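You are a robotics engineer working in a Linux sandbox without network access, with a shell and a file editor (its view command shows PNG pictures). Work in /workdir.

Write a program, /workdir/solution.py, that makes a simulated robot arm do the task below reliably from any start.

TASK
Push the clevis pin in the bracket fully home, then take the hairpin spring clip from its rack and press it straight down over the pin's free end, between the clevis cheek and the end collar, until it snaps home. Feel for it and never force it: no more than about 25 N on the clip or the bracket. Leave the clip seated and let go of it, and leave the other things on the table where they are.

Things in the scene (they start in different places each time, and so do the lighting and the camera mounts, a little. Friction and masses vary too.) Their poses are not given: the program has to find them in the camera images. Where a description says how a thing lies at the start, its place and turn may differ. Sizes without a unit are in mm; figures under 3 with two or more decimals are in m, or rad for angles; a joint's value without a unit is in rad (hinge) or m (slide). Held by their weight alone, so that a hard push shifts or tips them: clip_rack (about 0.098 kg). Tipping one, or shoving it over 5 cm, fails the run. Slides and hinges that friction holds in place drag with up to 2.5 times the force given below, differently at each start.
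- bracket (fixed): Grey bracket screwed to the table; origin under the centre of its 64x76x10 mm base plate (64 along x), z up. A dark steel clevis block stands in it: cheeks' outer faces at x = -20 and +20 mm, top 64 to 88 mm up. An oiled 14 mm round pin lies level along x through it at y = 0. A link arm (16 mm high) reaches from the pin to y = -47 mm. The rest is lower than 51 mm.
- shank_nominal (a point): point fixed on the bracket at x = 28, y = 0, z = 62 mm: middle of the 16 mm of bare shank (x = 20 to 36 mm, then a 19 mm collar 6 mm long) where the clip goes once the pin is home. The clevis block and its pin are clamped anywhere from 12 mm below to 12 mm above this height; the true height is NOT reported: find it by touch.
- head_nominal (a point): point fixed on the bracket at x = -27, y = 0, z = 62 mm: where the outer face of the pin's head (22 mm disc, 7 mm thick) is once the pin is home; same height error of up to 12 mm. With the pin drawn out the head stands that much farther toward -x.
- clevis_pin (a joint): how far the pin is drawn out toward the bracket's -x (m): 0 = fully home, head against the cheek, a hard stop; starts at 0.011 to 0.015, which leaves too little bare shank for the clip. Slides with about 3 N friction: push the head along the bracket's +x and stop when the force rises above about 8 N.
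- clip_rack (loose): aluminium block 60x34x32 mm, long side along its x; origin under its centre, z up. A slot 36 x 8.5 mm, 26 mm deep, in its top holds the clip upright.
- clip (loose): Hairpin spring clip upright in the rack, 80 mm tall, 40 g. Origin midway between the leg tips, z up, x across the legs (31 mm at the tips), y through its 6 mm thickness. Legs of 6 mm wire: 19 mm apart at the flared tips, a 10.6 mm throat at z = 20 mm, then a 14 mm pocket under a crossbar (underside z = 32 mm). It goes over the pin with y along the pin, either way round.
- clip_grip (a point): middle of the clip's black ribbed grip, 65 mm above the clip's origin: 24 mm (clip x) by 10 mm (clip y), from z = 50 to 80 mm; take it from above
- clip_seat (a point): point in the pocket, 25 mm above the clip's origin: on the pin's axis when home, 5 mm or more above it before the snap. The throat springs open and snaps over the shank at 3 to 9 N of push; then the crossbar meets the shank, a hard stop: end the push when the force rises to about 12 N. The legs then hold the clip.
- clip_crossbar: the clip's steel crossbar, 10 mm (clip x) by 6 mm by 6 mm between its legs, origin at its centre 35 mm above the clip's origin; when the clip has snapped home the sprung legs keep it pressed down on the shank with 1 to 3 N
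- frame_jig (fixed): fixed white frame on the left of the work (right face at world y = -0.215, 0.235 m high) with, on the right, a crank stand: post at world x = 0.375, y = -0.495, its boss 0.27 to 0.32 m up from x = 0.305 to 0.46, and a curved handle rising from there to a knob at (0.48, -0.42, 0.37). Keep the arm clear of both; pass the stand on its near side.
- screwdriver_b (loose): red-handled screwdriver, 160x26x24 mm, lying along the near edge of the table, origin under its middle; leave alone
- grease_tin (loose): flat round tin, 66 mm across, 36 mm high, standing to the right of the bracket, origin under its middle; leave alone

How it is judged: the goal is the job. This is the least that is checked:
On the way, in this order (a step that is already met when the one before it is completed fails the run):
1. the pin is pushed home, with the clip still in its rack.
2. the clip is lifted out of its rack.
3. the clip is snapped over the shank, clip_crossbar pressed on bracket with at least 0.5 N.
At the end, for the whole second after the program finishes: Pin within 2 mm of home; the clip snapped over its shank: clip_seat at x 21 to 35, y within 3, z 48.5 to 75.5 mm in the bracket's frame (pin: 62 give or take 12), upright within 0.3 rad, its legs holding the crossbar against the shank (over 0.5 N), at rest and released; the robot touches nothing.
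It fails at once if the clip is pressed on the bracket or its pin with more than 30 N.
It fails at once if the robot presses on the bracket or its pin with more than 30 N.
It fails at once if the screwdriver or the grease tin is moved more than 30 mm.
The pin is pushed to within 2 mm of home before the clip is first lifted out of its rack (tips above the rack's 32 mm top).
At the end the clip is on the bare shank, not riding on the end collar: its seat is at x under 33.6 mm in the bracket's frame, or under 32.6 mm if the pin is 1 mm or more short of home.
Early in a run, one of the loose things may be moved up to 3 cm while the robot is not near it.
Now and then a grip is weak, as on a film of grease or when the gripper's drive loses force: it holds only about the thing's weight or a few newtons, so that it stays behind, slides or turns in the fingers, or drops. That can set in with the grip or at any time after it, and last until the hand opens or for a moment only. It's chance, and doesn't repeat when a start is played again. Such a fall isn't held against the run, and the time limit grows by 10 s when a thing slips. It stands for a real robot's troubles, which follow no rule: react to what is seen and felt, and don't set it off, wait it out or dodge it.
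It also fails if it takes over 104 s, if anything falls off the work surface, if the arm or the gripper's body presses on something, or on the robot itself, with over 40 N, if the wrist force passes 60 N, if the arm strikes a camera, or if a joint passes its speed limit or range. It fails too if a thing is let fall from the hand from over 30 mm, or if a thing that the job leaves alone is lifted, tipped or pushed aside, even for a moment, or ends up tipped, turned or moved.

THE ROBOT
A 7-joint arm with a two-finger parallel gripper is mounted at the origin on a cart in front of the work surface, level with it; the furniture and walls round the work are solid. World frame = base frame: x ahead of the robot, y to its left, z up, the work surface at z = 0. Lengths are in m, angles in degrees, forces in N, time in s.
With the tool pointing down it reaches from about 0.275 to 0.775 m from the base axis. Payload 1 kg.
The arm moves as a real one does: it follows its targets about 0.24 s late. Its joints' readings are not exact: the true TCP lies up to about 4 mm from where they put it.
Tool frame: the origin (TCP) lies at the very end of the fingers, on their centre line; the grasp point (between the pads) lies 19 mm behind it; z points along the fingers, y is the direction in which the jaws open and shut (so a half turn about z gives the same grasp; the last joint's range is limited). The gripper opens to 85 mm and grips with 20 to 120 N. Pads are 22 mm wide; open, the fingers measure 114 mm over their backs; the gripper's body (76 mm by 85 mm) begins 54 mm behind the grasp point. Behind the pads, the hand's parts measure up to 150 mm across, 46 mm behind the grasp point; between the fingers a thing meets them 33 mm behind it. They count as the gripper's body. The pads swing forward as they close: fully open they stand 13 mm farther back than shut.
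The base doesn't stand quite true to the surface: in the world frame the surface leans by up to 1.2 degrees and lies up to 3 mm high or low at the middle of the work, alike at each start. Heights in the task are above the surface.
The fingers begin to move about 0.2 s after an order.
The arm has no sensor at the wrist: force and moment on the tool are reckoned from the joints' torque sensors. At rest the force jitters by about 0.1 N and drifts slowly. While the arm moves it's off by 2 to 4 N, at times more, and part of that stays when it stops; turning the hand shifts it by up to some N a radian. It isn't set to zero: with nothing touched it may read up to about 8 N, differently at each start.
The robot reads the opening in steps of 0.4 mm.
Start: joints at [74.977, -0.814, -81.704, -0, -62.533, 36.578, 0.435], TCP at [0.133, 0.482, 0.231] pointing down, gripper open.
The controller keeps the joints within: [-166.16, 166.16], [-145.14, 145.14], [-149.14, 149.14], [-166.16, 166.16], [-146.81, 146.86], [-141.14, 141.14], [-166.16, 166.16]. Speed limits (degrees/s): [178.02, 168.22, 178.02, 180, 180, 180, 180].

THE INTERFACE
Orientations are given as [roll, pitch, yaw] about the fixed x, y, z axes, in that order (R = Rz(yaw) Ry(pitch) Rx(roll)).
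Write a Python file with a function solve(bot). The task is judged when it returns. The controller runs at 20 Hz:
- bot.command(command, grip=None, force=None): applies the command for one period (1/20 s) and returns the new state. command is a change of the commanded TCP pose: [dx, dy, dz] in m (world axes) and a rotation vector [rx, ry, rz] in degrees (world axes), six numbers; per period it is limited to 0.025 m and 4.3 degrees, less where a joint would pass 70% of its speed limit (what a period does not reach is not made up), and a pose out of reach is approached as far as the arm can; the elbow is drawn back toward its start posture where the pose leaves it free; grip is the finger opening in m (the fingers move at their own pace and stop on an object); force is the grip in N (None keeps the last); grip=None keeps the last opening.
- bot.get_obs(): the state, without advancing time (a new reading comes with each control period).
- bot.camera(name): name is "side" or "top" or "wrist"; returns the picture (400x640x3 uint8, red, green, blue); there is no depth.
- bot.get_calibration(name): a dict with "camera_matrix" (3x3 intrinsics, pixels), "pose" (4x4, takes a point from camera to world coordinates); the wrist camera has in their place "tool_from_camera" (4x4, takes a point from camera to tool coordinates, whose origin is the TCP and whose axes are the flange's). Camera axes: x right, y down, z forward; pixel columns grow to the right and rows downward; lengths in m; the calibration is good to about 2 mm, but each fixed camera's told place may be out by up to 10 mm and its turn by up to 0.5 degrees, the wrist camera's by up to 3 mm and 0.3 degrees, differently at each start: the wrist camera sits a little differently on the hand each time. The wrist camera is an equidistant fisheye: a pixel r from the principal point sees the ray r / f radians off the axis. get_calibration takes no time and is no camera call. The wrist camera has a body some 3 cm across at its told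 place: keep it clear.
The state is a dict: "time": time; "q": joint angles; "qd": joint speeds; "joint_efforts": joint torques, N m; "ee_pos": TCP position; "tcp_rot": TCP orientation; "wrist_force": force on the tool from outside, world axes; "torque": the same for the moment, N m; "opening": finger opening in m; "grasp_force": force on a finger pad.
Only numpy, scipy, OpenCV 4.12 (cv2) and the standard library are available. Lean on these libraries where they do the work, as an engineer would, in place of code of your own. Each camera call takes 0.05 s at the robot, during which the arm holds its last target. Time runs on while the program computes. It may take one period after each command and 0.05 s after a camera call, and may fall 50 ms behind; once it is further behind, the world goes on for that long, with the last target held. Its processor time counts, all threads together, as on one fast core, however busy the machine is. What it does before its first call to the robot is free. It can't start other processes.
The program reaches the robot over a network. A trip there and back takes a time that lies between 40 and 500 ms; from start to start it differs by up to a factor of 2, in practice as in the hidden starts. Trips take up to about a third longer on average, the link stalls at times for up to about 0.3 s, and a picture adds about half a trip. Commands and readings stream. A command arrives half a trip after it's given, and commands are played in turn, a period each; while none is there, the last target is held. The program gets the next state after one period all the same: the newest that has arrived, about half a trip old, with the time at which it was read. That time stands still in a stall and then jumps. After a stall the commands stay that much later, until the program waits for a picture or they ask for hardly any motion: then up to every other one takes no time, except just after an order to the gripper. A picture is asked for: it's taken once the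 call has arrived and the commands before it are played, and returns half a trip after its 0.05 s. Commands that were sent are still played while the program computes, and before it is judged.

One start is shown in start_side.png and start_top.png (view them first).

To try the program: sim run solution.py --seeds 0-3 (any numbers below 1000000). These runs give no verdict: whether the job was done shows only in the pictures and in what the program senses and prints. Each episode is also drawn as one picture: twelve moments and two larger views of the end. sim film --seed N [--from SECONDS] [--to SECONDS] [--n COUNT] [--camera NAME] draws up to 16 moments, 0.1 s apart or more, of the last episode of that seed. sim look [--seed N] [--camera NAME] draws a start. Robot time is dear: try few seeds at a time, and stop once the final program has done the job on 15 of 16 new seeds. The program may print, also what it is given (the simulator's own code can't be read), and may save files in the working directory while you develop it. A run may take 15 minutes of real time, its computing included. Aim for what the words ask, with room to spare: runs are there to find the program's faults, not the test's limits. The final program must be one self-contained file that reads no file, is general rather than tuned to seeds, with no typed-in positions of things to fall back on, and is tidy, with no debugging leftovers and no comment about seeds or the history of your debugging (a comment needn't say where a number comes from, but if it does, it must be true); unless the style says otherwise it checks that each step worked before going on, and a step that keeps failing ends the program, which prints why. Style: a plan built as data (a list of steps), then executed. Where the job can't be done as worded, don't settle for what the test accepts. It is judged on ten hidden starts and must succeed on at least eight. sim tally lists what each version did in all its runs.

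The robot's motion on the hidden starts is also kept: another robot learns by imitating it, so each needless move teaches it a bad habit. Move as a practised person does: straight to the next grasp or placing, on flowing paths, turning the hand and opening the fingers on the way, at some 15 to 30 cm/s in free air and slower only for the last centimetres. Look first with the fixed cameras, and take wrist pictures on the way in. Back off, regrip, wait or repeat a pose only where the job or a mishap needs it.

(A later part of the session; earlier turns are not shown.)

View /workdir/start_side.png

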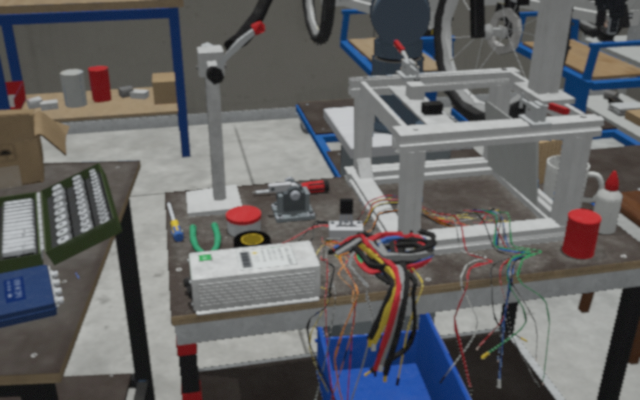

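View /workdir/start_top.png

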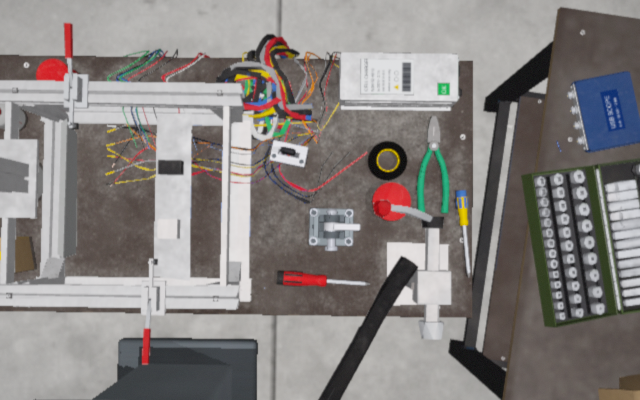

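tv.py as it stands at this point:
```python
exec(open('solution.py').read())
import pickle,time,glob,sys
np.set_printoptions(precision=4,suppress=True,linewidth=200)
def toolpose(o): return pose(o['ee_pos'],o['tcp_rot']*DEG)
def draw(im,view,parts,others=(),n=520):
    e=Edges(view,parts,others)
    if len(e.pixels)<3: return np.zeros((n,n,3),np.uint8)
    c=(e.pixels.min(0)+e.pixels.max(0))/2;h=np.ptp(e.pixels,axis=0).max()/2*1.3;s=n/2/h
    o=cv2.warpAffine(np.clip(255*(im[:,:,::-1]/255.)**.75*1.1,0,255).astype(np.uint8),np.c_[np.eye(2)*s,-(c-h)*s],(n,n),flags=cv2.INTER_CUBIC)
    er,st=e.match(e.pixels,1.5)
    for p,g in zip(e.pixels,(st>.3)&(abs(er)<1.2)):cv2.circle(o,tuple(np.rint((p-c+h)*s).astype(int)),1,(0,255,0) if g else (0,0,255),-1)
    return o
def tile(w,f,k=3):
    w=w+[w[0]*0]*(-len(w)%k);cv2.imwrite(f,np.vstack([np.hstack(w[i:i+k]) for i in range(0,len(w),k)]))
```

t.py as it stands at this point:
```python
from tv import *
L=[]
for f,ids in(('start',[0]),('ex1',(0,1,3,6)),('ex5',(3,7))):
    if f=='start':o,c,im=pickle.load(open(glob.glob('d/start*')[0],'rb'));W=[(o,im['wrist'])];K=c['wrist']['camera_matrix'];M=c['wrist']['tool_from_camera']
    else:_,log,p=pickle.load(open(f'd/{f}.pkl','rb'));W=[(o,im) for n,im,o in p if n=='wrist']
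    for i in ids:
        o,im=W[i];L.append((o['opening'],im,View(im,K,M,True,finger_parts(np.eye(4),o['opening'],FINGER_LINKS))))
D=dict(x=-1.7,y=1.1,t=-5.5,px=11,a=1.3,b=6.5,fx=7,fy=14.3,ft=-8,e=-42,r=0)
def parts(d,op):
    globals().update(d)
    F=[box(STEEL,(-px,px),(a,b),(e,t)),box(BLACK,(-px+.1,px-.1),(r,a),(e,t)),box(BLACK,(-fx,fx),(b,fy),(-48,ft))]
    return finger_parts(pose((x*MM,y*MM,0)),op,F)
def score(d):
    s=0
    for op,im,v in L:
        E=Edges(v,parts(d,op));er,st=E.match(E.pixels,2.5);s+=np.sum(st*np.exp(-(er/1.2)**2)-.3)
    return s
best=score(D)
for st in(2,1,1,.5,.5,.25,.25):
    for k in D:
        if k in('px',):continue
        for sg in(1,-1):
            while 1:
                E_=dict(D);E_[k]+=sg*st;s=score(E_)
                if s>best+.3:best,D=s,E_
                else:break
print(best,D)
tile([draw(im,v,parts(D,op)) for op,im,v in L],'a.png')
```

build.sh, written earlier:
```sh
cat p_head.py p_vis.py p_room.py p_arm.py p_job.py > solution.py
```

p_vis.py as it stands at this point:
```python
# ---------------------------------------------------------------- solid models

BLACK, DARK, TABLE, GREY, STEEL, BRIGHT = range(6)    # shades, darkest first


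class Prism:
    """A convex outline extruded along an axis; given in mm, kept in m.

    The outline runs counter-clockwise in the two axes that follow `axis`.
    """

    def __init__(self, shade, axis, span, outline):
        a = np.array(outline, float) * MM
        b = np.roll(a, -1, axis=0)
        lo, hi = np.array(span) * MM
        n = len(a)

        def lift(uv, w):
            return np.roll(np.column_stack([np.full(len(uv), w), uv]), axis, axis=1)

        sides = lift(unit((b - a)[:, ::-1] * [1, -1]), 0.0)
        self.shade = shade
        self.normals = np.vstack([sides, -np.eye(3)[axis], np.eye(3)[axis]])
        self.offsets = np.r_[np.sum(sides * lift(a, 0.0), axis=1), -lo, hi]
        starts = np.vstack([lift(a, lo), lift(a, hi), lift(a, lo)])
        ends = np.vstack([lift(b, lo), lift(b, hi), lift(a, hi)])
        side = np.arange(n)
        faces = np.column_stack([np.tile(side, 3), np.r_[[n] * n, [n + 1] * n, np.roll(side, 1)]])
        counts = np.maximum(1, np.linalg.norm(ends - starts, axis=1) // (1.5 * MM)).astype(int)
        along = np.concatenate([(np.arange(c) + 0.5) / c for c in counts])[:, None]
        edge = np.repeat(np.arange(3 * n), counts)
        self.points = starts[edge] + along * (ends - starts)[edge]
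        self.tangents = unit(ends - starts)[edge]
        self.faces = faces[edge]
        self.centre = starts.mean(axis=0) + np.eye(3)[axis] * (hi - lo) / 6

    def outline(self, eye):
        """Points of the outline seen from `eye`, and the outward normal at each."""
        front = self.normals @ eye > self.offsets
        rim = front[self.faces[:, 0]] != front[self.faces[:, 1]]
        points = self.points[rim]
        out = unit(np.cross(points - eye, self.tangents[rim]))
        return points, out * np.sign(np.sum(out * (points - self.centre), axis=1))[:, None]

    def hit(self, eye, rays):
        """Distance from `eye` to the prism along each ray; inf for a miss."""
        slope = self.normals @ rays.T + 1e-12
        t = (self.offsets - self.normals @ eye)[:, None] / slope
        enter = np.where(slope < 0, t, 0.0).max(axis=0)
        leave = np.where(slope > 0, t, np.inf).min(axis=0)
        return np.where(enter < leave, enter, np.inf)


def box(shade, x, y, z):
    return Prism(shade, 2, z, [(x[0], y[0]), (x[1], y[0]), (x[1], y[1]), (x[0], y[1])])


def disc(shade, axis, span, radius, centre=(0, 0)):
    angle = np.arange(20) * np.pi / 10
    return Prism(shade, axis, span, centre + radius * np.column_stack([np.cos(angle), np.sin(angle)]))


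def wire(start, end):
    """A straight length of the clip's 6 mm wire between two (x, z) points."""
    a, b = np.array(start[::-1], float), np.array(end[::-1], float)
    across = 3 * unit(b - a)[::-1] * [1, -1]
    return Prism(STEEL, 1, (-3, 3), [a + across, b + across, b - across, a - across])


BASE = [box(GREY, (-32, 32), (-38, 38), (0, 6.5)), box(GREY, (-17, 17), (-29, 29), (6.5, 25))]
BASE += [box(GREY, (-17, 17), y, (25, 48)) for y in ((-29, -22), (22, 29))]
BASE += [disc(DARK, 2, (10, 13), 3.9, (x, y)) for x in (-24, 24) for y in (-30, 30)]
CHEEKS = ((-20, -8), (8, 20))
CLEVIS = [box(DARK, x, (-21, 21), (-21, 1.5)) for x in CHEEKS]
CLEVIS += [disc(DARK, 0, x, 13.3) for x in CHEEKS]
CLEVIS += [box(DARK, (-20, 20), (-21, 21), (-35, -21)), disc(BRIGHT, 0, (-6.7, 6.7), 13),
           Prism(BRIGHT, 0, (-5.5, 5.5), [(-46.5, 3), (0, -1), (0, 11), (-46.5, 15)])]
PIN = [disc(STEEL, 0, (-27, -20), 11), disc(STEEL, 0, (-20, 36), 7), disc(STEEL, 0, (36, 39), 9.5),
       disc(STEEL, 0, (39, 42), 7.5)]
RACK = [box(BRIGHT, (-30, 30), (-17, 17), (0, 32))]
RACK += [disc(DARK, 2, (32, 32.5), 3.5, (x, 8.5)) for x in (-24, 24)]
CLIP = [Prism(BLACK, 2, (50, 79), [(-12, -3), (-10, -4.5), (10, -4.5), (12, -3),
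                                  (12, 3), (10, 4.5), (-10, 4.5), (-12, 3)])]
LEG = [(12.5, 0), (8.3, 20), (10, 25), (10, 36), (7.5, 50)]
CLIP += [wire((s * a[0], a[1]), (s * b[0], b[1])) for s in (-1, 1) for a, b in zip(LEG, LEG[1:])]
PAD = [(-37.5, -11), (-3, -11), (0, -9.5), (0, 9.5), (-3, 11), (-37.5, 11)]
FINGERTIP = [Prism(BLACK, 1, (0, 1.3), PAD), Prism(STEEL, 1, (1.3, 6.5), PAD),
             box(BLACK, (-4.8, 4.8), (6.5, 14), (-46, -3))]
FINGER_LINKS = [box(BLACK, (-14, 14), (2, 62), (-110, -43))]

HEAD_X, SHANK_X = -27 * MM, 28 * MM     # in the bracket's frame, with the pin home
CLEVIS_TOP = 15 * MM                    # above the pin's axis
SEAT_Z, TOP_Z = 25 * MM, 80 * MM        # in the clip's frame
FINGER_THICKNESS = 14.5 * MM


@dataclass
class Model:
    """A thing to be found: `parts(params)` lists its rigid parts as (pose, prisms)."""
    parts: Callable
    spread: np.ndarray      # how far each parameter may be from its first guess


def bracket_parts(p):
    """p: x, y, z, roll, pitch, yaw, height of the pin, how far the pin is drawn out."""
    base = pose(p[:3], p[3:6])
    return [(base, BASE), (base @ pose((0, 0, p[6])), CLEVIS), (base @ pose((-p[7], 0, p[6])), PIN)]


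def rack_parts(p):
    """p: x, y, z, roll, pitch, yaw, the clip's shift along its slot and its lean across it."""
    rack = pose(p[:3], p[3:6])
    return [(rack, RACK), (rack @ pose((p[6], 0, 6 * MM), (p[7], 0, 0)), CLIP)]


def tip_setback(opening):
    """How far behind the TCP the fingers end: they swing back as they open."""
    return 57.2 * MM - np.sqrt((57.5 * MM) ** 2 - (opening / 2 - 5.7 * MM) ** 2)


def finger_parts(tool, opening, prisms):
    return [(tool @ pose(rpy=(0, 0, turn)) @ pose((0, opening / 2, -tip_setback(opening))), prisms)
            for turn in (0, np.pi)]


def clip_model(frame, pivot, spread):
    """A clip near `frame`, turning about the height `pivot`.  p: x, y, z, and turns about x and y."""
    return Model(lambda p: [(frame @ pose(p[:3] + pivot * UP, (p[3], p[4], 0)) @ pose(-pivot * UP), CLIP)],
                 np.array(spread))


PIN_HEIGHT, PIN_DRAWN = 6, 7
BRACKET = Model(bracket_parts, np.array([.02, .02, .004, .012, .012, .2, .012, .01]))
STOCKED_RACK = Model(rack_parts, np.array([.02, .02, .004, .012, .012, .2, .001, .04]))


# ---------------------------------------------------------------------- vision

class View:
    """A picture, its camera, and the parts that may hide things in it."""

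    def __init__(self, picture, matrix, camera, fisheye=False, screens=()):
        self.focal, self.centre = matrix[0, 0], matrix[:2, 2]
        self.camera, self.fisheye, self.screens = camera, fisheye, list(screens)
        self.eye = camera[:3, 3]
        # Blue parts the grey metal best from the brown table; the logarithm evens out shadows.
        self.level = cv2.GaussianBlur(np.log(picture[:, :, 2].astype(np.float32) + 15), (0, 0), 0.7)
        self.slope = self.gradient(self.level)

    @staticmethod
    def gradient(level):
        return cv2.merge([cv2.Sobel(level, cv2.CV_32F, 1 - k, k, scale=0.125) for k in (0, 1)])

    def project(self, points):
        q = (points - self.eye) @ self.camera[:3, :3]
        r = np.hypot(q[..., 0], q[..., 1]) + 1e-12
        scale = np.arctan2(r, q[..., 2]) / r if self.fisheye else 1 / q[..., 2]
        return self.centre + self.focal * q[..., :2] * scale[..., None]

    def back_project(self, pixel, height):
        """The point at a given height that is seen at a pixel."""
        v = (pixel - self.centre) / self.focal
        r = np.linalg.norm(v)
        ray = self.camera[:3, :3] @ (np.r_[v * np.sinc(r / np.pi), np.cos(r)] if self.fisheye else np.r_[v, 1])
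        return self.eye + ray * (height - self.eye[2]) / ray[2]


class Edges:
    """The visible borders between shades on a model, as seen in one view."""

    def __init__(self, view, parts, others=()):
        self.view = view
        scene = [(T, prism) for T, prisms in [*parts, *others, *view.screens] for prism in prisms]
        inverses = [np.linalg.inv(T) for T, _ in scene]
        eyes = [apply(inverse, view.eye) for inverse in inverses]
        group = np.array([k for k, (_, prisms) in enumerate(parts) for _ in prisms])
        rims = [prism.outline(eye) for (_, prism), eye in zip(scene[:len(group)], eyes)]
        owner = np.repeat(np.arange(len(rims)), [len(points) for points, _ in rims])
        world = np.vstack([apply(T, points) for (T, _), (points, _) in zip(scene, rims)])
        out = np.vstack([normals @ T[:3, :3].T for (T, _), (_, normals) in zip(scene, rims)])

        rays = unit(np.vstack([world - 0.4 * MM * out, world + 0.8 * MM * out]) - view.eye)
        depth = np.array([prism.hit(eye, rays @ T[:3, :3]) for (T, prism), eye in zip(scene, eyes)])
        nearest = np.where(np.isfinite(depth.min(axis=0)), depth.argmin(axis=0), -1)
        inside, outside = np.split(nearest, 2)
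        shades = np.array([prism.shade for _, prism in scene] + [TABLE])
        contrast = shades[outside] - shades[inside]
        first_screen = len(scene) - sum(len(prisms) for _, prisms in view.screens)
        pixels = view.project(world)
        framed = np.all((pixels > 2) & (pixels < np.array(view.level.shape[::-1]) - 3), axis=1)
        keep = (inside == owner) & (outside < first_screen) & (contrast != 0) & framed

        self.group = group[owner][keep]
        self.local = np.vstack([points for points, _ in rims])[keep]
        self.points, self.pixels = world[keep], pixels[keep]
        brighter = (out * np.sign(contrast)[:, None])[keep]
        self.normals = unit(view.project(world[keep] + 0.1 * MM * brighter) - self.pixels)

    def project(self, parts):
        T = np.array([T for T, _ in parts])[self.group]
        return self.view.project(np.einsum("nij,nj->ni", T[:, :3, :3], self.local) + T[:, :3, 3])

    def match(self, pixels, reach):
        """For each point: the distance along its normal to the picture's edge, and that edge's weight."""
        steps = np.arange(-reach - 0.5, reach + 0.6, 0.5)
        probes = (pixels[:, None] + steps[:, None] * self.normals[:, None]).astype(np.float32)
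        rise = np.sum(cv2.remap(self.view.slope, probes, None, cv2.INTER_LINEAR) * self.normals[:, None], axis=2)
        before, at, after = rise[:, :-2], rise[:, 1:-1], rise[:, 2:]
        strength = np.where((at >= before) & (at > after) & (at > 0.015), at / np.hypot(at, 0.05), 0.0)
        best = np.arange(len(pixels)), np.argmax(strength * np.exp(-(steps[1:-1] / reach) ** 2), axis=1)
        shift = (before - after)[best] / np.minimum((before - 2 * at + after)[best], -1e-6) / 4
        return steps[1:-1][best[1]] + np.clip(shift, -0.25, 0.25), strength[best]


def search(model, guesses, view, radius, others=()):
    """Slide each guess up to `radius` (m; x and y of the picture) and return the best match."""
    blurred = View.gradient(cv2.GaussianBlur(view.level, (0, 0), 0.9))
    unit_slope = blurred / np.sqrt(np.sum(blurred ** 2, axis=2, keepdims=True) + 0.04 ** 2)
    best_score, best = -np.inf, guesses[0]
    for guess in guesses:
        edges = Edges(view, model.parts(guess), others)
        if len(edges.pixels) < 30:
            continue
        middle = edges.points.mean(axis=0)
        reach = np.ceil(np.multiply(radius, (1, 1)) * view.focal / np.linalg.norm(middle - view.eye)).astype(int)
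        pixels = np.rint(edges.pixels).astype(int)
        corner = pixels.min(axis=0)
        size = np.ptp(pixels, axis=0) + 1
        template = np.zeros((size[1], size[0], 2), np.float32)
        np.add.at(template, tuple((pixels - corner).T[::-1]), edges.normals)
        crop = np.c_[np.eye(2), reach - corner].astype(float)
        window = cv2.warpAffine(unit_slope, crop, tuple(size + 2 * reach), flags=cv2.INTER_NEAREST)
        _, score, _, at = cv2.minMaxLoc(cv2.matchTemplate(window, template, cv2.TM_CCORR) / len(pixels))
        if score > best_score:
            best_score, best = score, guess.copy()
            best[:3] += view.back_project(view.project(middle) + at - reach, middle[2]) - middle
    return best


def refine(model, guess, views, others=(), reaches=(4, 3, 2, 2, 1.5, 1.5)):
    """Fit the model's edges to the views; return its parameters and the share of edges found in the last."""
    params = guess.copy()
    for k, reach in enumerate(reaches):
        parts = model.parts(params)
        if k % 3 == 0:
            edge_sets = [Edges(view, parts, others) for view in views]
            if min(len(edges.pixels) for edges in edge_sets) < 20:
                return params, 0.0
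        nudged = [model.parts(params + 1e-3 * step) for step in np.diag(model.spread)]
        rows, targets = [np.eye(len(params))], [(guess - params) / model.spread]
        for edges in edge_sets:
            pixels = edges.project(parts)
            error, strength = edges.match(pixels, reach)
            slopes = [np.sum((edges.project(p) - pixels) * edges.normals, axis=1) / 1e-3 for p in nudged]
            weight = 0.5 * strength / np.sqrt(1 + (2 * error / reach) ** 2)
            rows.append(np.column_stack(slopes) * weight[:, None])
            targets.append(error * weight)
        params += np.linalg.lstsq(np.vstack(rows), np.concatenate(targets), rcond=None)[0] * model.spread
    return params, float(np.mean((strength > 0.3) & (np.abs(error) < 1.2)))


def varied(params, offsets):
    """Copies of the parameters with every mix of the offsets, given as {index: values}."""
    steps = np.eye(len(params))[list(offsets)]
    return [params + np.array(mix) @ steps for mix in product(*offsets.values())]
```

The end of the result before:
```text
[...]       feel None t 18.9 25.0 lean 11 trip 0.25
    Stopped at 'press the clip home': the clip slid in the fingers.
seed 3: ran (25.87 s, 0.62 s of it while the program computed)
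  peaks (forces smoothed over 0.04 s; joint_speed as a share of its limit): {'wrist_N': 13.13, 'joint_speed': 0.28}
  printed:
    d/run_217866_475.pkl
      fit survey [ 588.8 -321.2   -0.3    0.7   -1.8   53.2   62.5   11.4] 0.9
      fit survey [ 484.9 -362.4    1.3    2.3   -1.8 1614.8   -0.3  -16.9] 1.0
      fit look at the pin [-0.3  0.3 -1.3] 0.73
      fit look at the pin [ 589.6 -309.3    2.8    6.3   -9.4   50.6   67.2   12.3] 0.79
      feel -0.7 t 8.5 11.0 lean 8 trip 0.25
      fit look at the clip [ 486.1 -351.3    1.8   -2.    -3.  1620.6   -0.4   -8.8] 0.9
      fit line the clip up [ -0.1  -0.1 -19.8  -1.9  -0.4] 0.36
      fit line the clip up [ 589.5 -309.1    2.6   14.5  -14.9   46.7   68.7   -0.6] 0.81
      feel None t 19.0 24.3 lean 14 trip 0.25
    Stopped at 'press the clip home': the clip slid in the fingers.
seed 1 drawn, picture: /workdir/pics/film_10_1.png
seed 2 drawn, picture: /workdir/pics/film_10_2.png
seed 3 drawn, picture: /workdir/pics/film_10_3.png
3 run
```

```bash
cd /workdir; cat >> tv.py <<'E'
class FB:
    def __init__(s,D,o):s.D,s.o=D,o
    def get_calibration(s,n):return s.D['c'][n]
    def get_obs(s):return s.o
def at(D,step,before,k=-1):
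    "job as it stood after the step `before`, and the picture of `step`"
    _,_,im,o=[p for p in D['pics'] if p[0]==step][k];j=Job(FB(D,o))
    for kk,v in [x for n,x in D['jobs'] if n==before][k].items():setattr(j,kk,v.copy())
    return j,im,j.view(im)
E
cat > t.py <<'E'
from tv import *
w=[]
for f in sorted(glob.glob('d/run_*')):
    D=pickle.load(open(f,'rb'));j,im,v=at(D,'carry the clip','carry the clip');print(j.held)
    m=clip_model(j.arm.tool@j.held,.068,(.001,.0003,.002,.005,.02));o=bracket_parts(j.bracket)
    w+=[draw(im,v,m.parts(np.zeros(5)),o),draw(im,v,m.parts(np.array([0,0,-.02,0,0])),o)]
    j,im,v=at(D,'carry the clip','line the clip up');w+=[draw(im,v,bracket_parts(j.bracket))]
    print(len(Edges(v,m.parts(np.zeros(5)),o).pixels))
tile(w,'a.png')
E
python3 t.py
```

View /workdir/a.png

```text
[[ 0.9695 -0.      0.245  -0.0162]
 [ 0.     -1.     -0.     -0.    ]
 [ 0.245   0.     -0.9695  0.0491]
 [ 0.      0.      0.      1.    ]]
47
[[ 0.9899 -0.      0.1419 -0.0094]
 [ 0.     -1.     -0.      0.    ]
 [ 0.1419  0.     -0.9899  0.0504]
 [ 0.      0.      0.      1.    ]]
45
[[ 0.9814 -0.      0.1919 -0.0128]
 [ 0.     -1.     -0.     -0.    ]
 [ 0.1919  0.     -0.9814  0.0499]
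 [ 0.      0.      0.      1.    ]]
43
```

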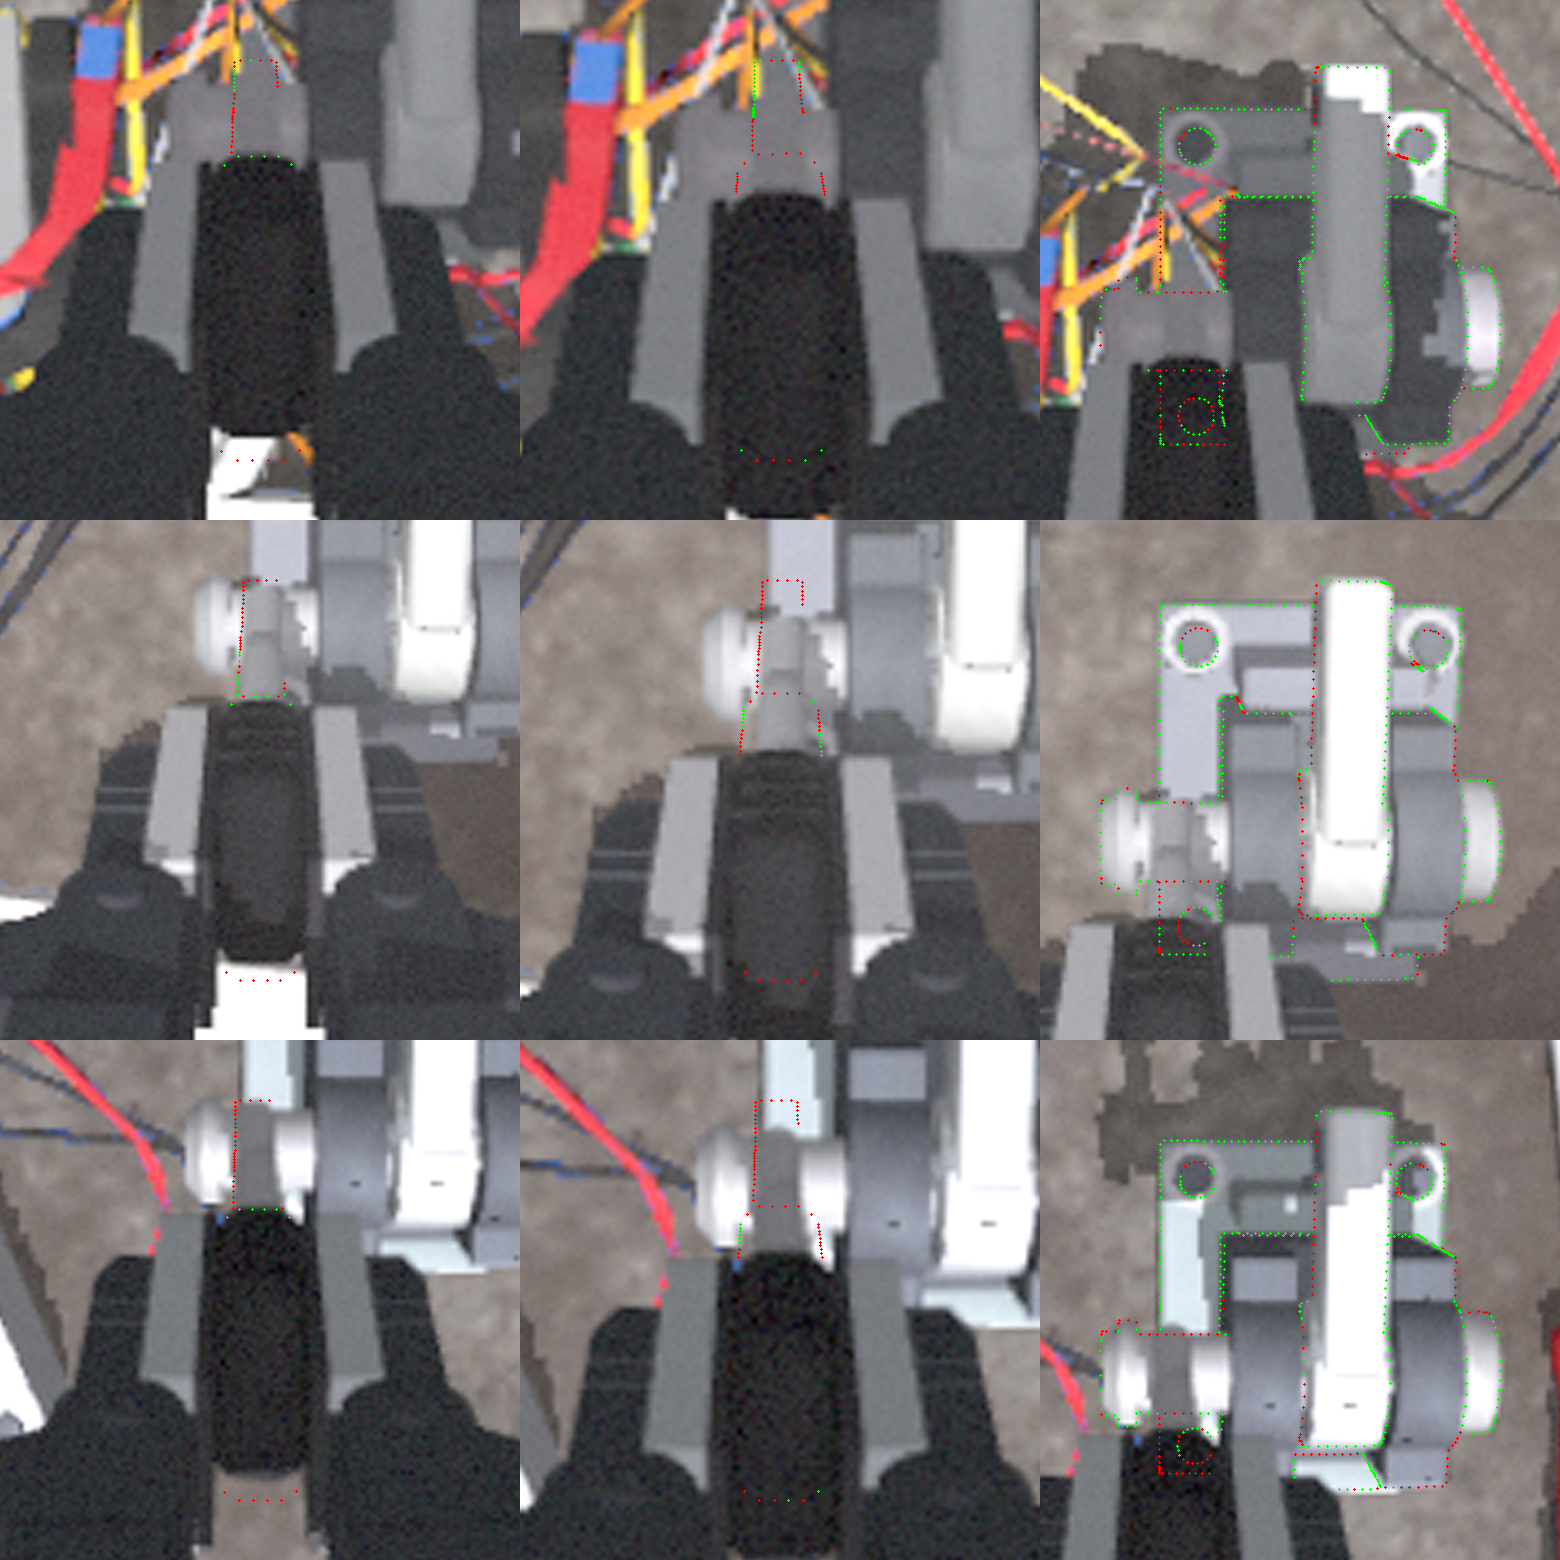

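```bash
cd /workdir; cat > dims.py <<'E'
from tv import *
import tv
S=[]
for f in sorted(glob.glob('d/run_*')):
    D=pickle.load(open(f,'rb'));j1,im1,v1=at(D,'look at the pin','look at the pin');j,im,v=at(D,'carry the clip','carry the clip')
    v.screens.append((j.arm.tool@j.held,CLIP));j3,im3,v3=at(D,'look at the clip','look at the clip')
    S.append([j1.bracket.copy(),[v1,v,v3],[im1,im,im3]])
c,log,p=pickle.load(open('d/ex5.pkl','rb'));W=[(o,im) for n,im,o in p if n=='wrist'];V=[]
for i in (0,5,3,2):
    o,im=W[i];j=Job(FB({'c':c},o))
    if i==0:j.correct_mount(im);m=j.mount
    j.mount=m;V.append(j.view(im))
S.append([np.array([0.4093,-0.3506,0.003,0.0059,-0.0016,-0.2621,0.069,0.0115]),V,[W[i][1] for i in(0,5,3,2)]])
D=dict(wx=17,wy0=22,wy1=29,wz=48,ped=25,sr=3.9,sz=13,cy=21,sh=1.5,ci=8,cb=-35,cm=-21,hr=13,hx=6.7,lx=5.5,l0=-1,l1=11,lt=4,ll=46.5,bz=6.5,cr=13.3,bx=32,by=38,hd=26,hch=10,c1=39,c2=7.5)
def build(d,home):
    globals().update(d)
    B=[box(GREY,(-bx,bx),(-by,by),(0,bz)),box(GREY,(-wx,wx),(-wy1,wy1),(bz,ped))]+[box(GREY,(-wx,wx),y,(ped,wz)) for y in((-wy1,-wy0),(wy0,wy1))]+[disc(DARK,2,(sz-3,sz),sr,(x,y)) for x in(-24,24) for y in(-30,30)]
    CH=((-20,-ci),(ci,20))
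    C=[box(DARK,x,(-cy,cy),(cm,sh)) for x in CH]+[disc(DARK,0,x,cr) for x in CH]+[box(DARK,(-20,20),(-cy,cy),(cb,cm)),disc(BRIGHT,0,(-hx,hx),hr),Prism(BRIGHT,0,(-lx,lx),[(-ll,l0+lt),(0,l0),(0,l1),(-ll,l1+lt)])]
    Q=[disc(STEEL,0,(-27,-hd),hch),disc(STEEL,0,(-hd,-20),11),disc(STEEL,0,(-20,36),7),disc(STEEL,0,(36,c1),9.5),disc(STEEL,0,(c1,42),c2)]
    def parts(p):
        base=pose(p[:3],p[3:6]);return [(base,B),(base@pose((0,0,p[6])),C),(base@pose((-p[7]*(not home),0,p[6])),Q)]
    return Model(parts,BRACKET.spread)
SW=[disc(BLACK,0,(-44,-20),12.5),disc(BLACK,0,(20,44),11)]
import copy
P={}
def score(d):
    s=0;M=[build(d,0),build(d,1)]
    for (a,k),p in P.items():
        e=Edges(S[a][1][k],M[k>0].parts(p));er,st=e.match(e.pixels,2);s+=np.sum(st*np.exp(-(er/1.)**2)-.4)
    return s
for it in range(3):
    M=[build(D,0),build(D,1)]
    for a,(p,V,_) in enumerate(S):
        v0=copy.copy(V[0]);v0.screens=v0.screens+[(bracket_parts(p)[1][0],SW)]
        VV=[v0]+[v for v in V[1:] if len(Edges(v,M[1].parts(p)).pixels)>50]
        q,s=refine(M[1],p,VV);q2,_=refine(M[1],p,VV[:2]);S[a][0]=q
        pin=lambda q:bracket_parts(q)[1][0][:3,3]*1e3
        one=[pin(refine(M[k>0],q,[V[k]])[0])-pin(q) for k in(0,1)]
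        print(a,q*1e3,(pin(q2)-pin(q)).round(1),np.round(one,1).tolist())
        for k,v in enumerate(V):P[a,k]=refine(Model(M[k>0].parts,BRACKET.spread*[.03,.03,.05,.1,.1,.02,.01,.05]),q,[v])[0]
    best=score(D)
    for k in D:
        for st in ((1,-1) if it<1 else (.5,-.5)):
            while 1:
                E=dict(D);E[k]+=st;s=score(E)
                if s>best+1:best,D=s,E
                else:break
    print(best,D)
tile([draw(S[a][2][k],S[a][1][k],build(D,k>0).parts(p),n=390) for (a,k),p in P.items()],'a.png',4)
E
python3 dims.py
```

View /workdir/a.png

```text
0 [ 589.6569 -309.1701    2.9192   16.7315  -15.2752   49.1972   69.2579   12.2857] [ 0.   0.1 -0.2] [[0.1, 0.0, -0.5], [-0.1, 0.1, -0.3]]
1 [ 433.1038 -303.7865    2.3404   24.3841  -13.5432  125.7521   56.1533   12.818 ] [0.  0.  0.2] [[0.8, 0.6, -2.0], [-0.2, 0.2, -0.5]]
2 [ 469.7104 -336.324     1.7427   16.506   -10.0849 -149.7439   70.6914   14.3574] [-0.1 -0.6  0.6] [[1.2, 0.3, -3.3], [-0.3, -0.4, 0.1]]
3 [ 408.2712 -353.7251    1.4971   12.9322  -11.2866 -260.1432   69.8874   11.5   ] [-0.  -0.2  0.3] [[0.3, -0.4, -0.6], [-0.1, -0.3, 0.2]]
1076.1572544568878 {'wx': 16, 'wy0': 22, 'wy1': 29, 'wz': 47, 'ped': 25, 'sr': 3.9, 'sz': 12, 'cy': 21, 'sh': 1.5, 'ci': 8, 'cb': -35, 'cm': -21, 'hr': 13, 'hx': 6.7, 'lx': 5.5, 'l0': -1, 'l1': 11, 'lt': 4, 'll': 46.5, 'bz': 6.5, 'cr': 13.3, 'bx': 32, 'by': 38, 'hd': 26, 'hch': 10, 'c1': 40, 'c2': 6.5}
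0 [ 589.6437 -309.014     3.2844   18.7722  -15.2447   49.3939   68.9134   12.2857] [ 0.   0.  -0.2] [[0.1, 0.1, -0.6], [-0.0, 0.1, -0.2]]
1 [ 433.0698 -303.7961    3.3868   26.8632  -13.4511  126.9251   55.2415   12.818 ] [0.  0.1 0.2] [[0.7, 0.6, -1.8], [-0.2, 0.3, -0.5]]
2 [ 469.7526 -336.32      2.4567   17.532   -11.8529 -148.9798   69.9161   14.3574] [-0.  -0.7  0.8] [[1.2, 0.3, -3.0], [-0.2, -0.4, -0.1]]
3 [ 408.2681 -353.6897    1.7576   15.2064  -11.1103 -260.1158   69.5495   11.5   ] [-0.1 -0.4  0.5] [[0.0, -0.5, 0.2], [-0.0, -0.2, 0.4]]
1214.6692655026584 {'wx': 16, 'wy0': 22.5, 'wy1': 29.5, 'wz': 47.5, 'ped': 25.5, 'sr': 4.4, 'sz': 10.5, 'cy': 21, 'sh': 1.0, 'ci': 8, 'cb': -35.5, 'cm': -20.5, 'hr': 13, 'hx': 6.2, 'lx': 5.5, 'l0': -1, 'l1': 11.5, 'lt': 4, 'll': 46.5, 'bz': 6.5, 'cr': 13.3, 'bx': 32, 'by': 38, 'hd': 26, 'hch': 10, 'c1': 39.5, 'c2': 6.5}
0 [ 589.6411 -308.9374    3.8214   18.6387  -15.4717   49.7967   68.39     12.2857] [ 0.   0.1 -0.1] [[0.1, -0.0, -0.3], [-0.1, 0.1, -0.1]]
1 [ 433.0682 -303.6702    2.2124   26.9929  -13.5052  127.8548   56.4922   12.818 ] [0.  0.  0.3] [[0.7, 0.5, -1.8], [-0.2, 0.3, -0.5]]
2 [ 469.5676 -336.346     2.3605   17.217   -10.0601 -148.0336   70.1875   14.3574] [ 0.  -0.6  0.9] [[1.3, 0.3, -3.2], [-0.3, -0.2, -0.4]]
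3 [ 408.2456 -353.6877    2.0405   15.4002  -10.6878 -261.5776   69.3914   11.5   ] [-0.  -0.3  0.5] [[0.3, -0.3, -0.5], [-0.0, -0.2, 0.4]]
1248.8773208260222 {'wx': 16.5, 'wy0': 22.5, 'wy1': 29.5, 'wz': 47.5, 'ped': 25.5, 'sr': 4.4, 'sz': 10.5, 'cy': 21, 'sh': 1.0, 'ci': 8, 'cb': -36.0, 'cm': -20.5, 'hr': 13, 'hx': 6.2, 'lx': 5.5, 'l0': -0.5, 'l1': 11.5, 'lt': 3.5, 'll': 46.5, 'bz': 6.5, 'cr': 13.3, 'bx': 32, 'by': 38, 'hd': 26, 'hch': 10, 'c1': 39.5, 'c2': 6.5}
<string>:38: RuntimeWarning: invalid value encountered in divide
```

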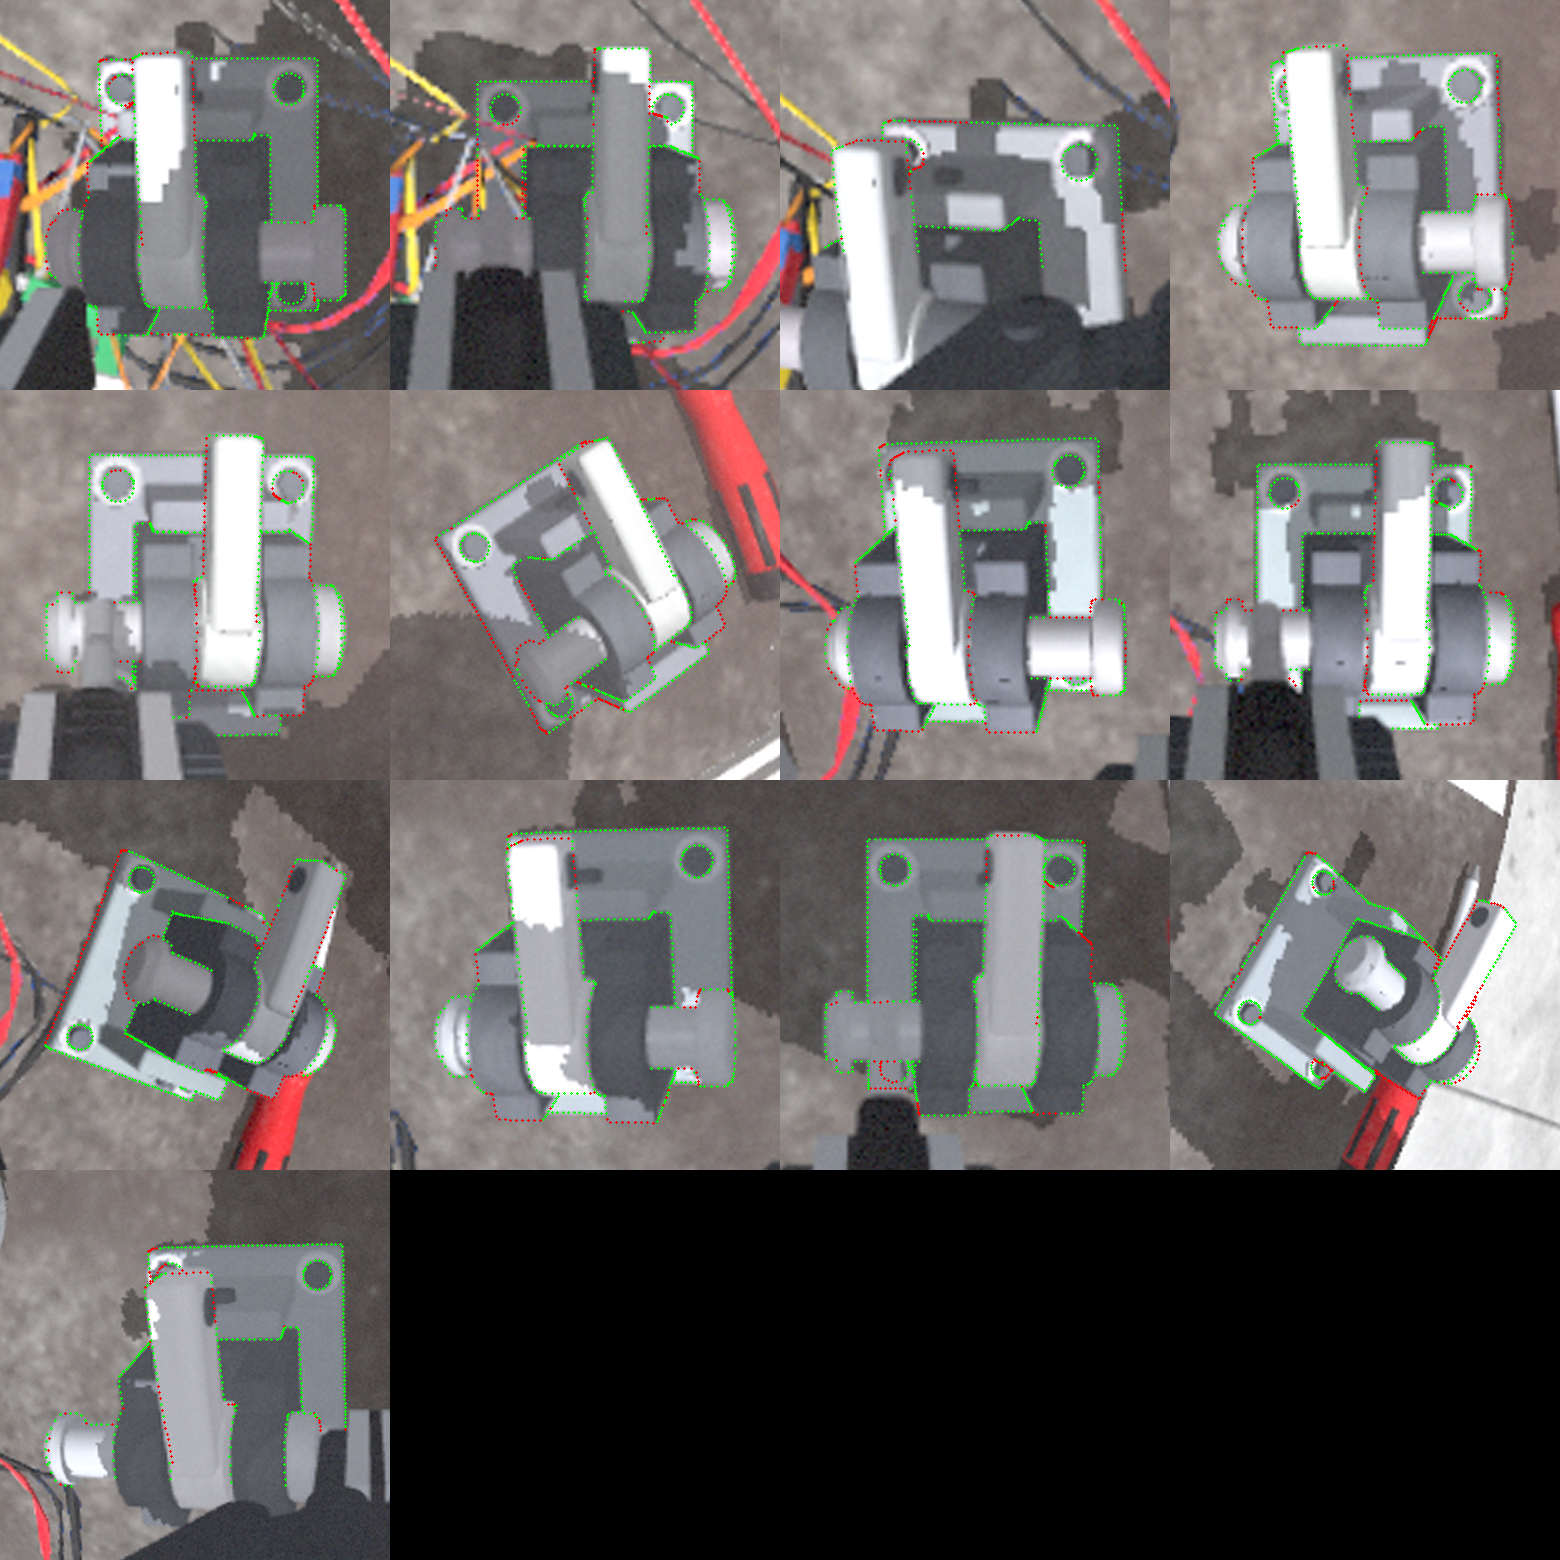

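```bash
cd /workdir; python3 - <<'E'
s=open('p_vis.py').read()
a=s.index('BASE = [');b=s.index('RACK = [')
s=s[:a]+'''BASE = [box(GREY, (-32, 32), (-38, 38), (0, 6.5)), box(GREY, (-16.5, 16.5), (-29.5, 29.5), (6.5, 25.5))]
BASE += [box(GREY, (-16.5, 16.5), y, (25.5, 47.5)) for y in ((-29.5, -22.5), (22.5, 29.5))]
BASE += [disc(DARK, 2, (9, 11.5), 4.2, (x, y)) for x in (-24, 24) for y in (-30, 30)]
CHEEKS = ((-20, -8), (8, 20))
CLEVIS = [box(DARK, x, (-21, 21), (-20.5, 1)) for x in CHEEKS]
CLEVIS += [disc(DARK, 0, x, 13.3) for x in CHEEKS]
CLEVIS += [box(DARK, (-20, 20), (-21, 21), (-35.5, -20.5)), disc(BRIGHT, 0, (-6.4, 6.4), 13),
           Prism(BRIGHT, 0, (-5.5, 5.5), [(-46.5, 3), (0, -0.5), (0, 11.5), (-46.5, 15)])]
PIN = [disc(STEEL, 0, span, radius) for span, radius in
       (((-27, -26), 10), ((-26, -20), 11), ((-20, 36), 7), ((36, 39.5), 9.5), ((39.5, 42), 6.5))]
PIN_SWEEP = [disc(STEEL, 0, (-44, -20), 12.5), disc(STEEL, 0, (20, 44), 11)]    # wherever the pin may be
'''+s[b:]
a=s.index('CLIP = [Prism');b=s.index('PAD = [')
s=s[:a]+'''GRIP = [Prism(BLACK, 1, (-4.4, 4.4), [(50, -12), (76, -12), (79, -9), (79, 9), (76, 12), (50, 12)], spacing=0.5)]
LEG = [(12.5, 0), (8.3, 20), (10, 25), (10, 36), (7.5, 50)]
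LEGS = [wire((s * a[0], a[1]), (s * b[0], b[1])) for s in (-1, 1) for a, b in zip(LEG, LEG[1:])]
'''+s[b:]
s=s.replace("span, outline):","span, outline, spacing=1.5):").replace("// (1.5 * MM)","// (spacing * MM)")
open('p_vis.py','w').write(s)
E
sed -i 's/(p\[7\], 0, 0)), CLIP)/(p[7], 0, 0)), GRIP)/; s/pose(-pivot \* UP), CLIP)/pose(-pivot * UP), GRIP)/' p_vis.py; sh build.sh
cat > t.py <<'E'
from tv import *
S=[]
for f in sorted(glob.glob('d/run_*')):
    D=pickle.load(open(f,'rb'));j,im,v=at(D,'carry the clip','carry the clip');S.append((im,v,j.arm.tool@j.held))
    j,im,v=at(D,'look at the clip','look at the clip');r,_=refine(Model(lambda p:rack_parts(p)[:1],STOCKED_RACK.spread),j.rack,[v],rack_parts(j.rack)[1:]);r[6:]=0;print((r-j.rack)*1e3);S.append((im,v,rack_parts(r)[1][0]))
c,log,p=pickle.load(open('d/ex1.pkl','rb'));W=[(o,im) for n,im,o in p if n=='wrist'];V=[]
for i in (1,0,2,4,5,6):
    o,im=W[i];j=Job(FB({'c':c},o))
    if i==1:j.correct_mount(im);m=j.mount
    j.mount=m;V.append((im,j.view(im)))
r,_=refine(Model(lambda p:rack_parts(p)[:1],STOCKED_RACK.spread),np.array([.5888,-.288,.005,-.02,0,1.8185,0,0]),[v for _,v in V]);print(r,_);r[6:]=0
S+=[(im,v,rack_parts(r)[1][0]) for im,v in V]
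D=dict(y=4.4,z0=50,x=12,z1=76,z2=79,x2=9)
def G(d):
    globals().update(d);return [Prism(BLACK,1,(-y,y),[(z0,-x),(z1,-x),(z2,-x2),(z2,x2),(z1,x),(z0,x)],.5)]
def score(d):
    s=0;g=G(d)
    for im,v,T in S:
        E=Edges(v,[(T,g)]);er,st=E.match(E.pixels,2.5);s+=np.mean(st*np.exp(-(er/1.2)**2))
    return s
best=score(D);print(best)
for st in(1,.5,.5,.25):
    for k in D:
        for sg in(1,-1):
            while 1:
                E_=dict(D);E_[k]+=sg*st;s=score(E_)
                if s>best+.02:best,D=s,E_
                else:break
print(best,D)
tile([draw(im,v,[(T,G(D))],n=390) for im,v,T in S],'a.png',4)
E
python3 t.py
```

View /workdir/a.png

```text
[ 0.0482  0.0001  0.1056 -1.6945 -1.1045 -0.6643  0.3537  8.8108]
[-0.1108 -0.1596  0.8934  0.0697 -1.0691  0.0628  0.1025  2.4824]
[ 0.0927 -0.0557  0.4872 -2.3471 -1.3029 -0.5366  0.1873  7.5694]
[ 0.591  -0.2877  0.005  -0.0293 -0.0038  1.8181  0.      0.    ] 0.9038461538461539
6.521620997468083
7.949076601875298 {'y': 4.4, 'z0': 51.5, 'x': 12, 'z1': 73, 'z2': 78.5, 'x2': 8.75}
```

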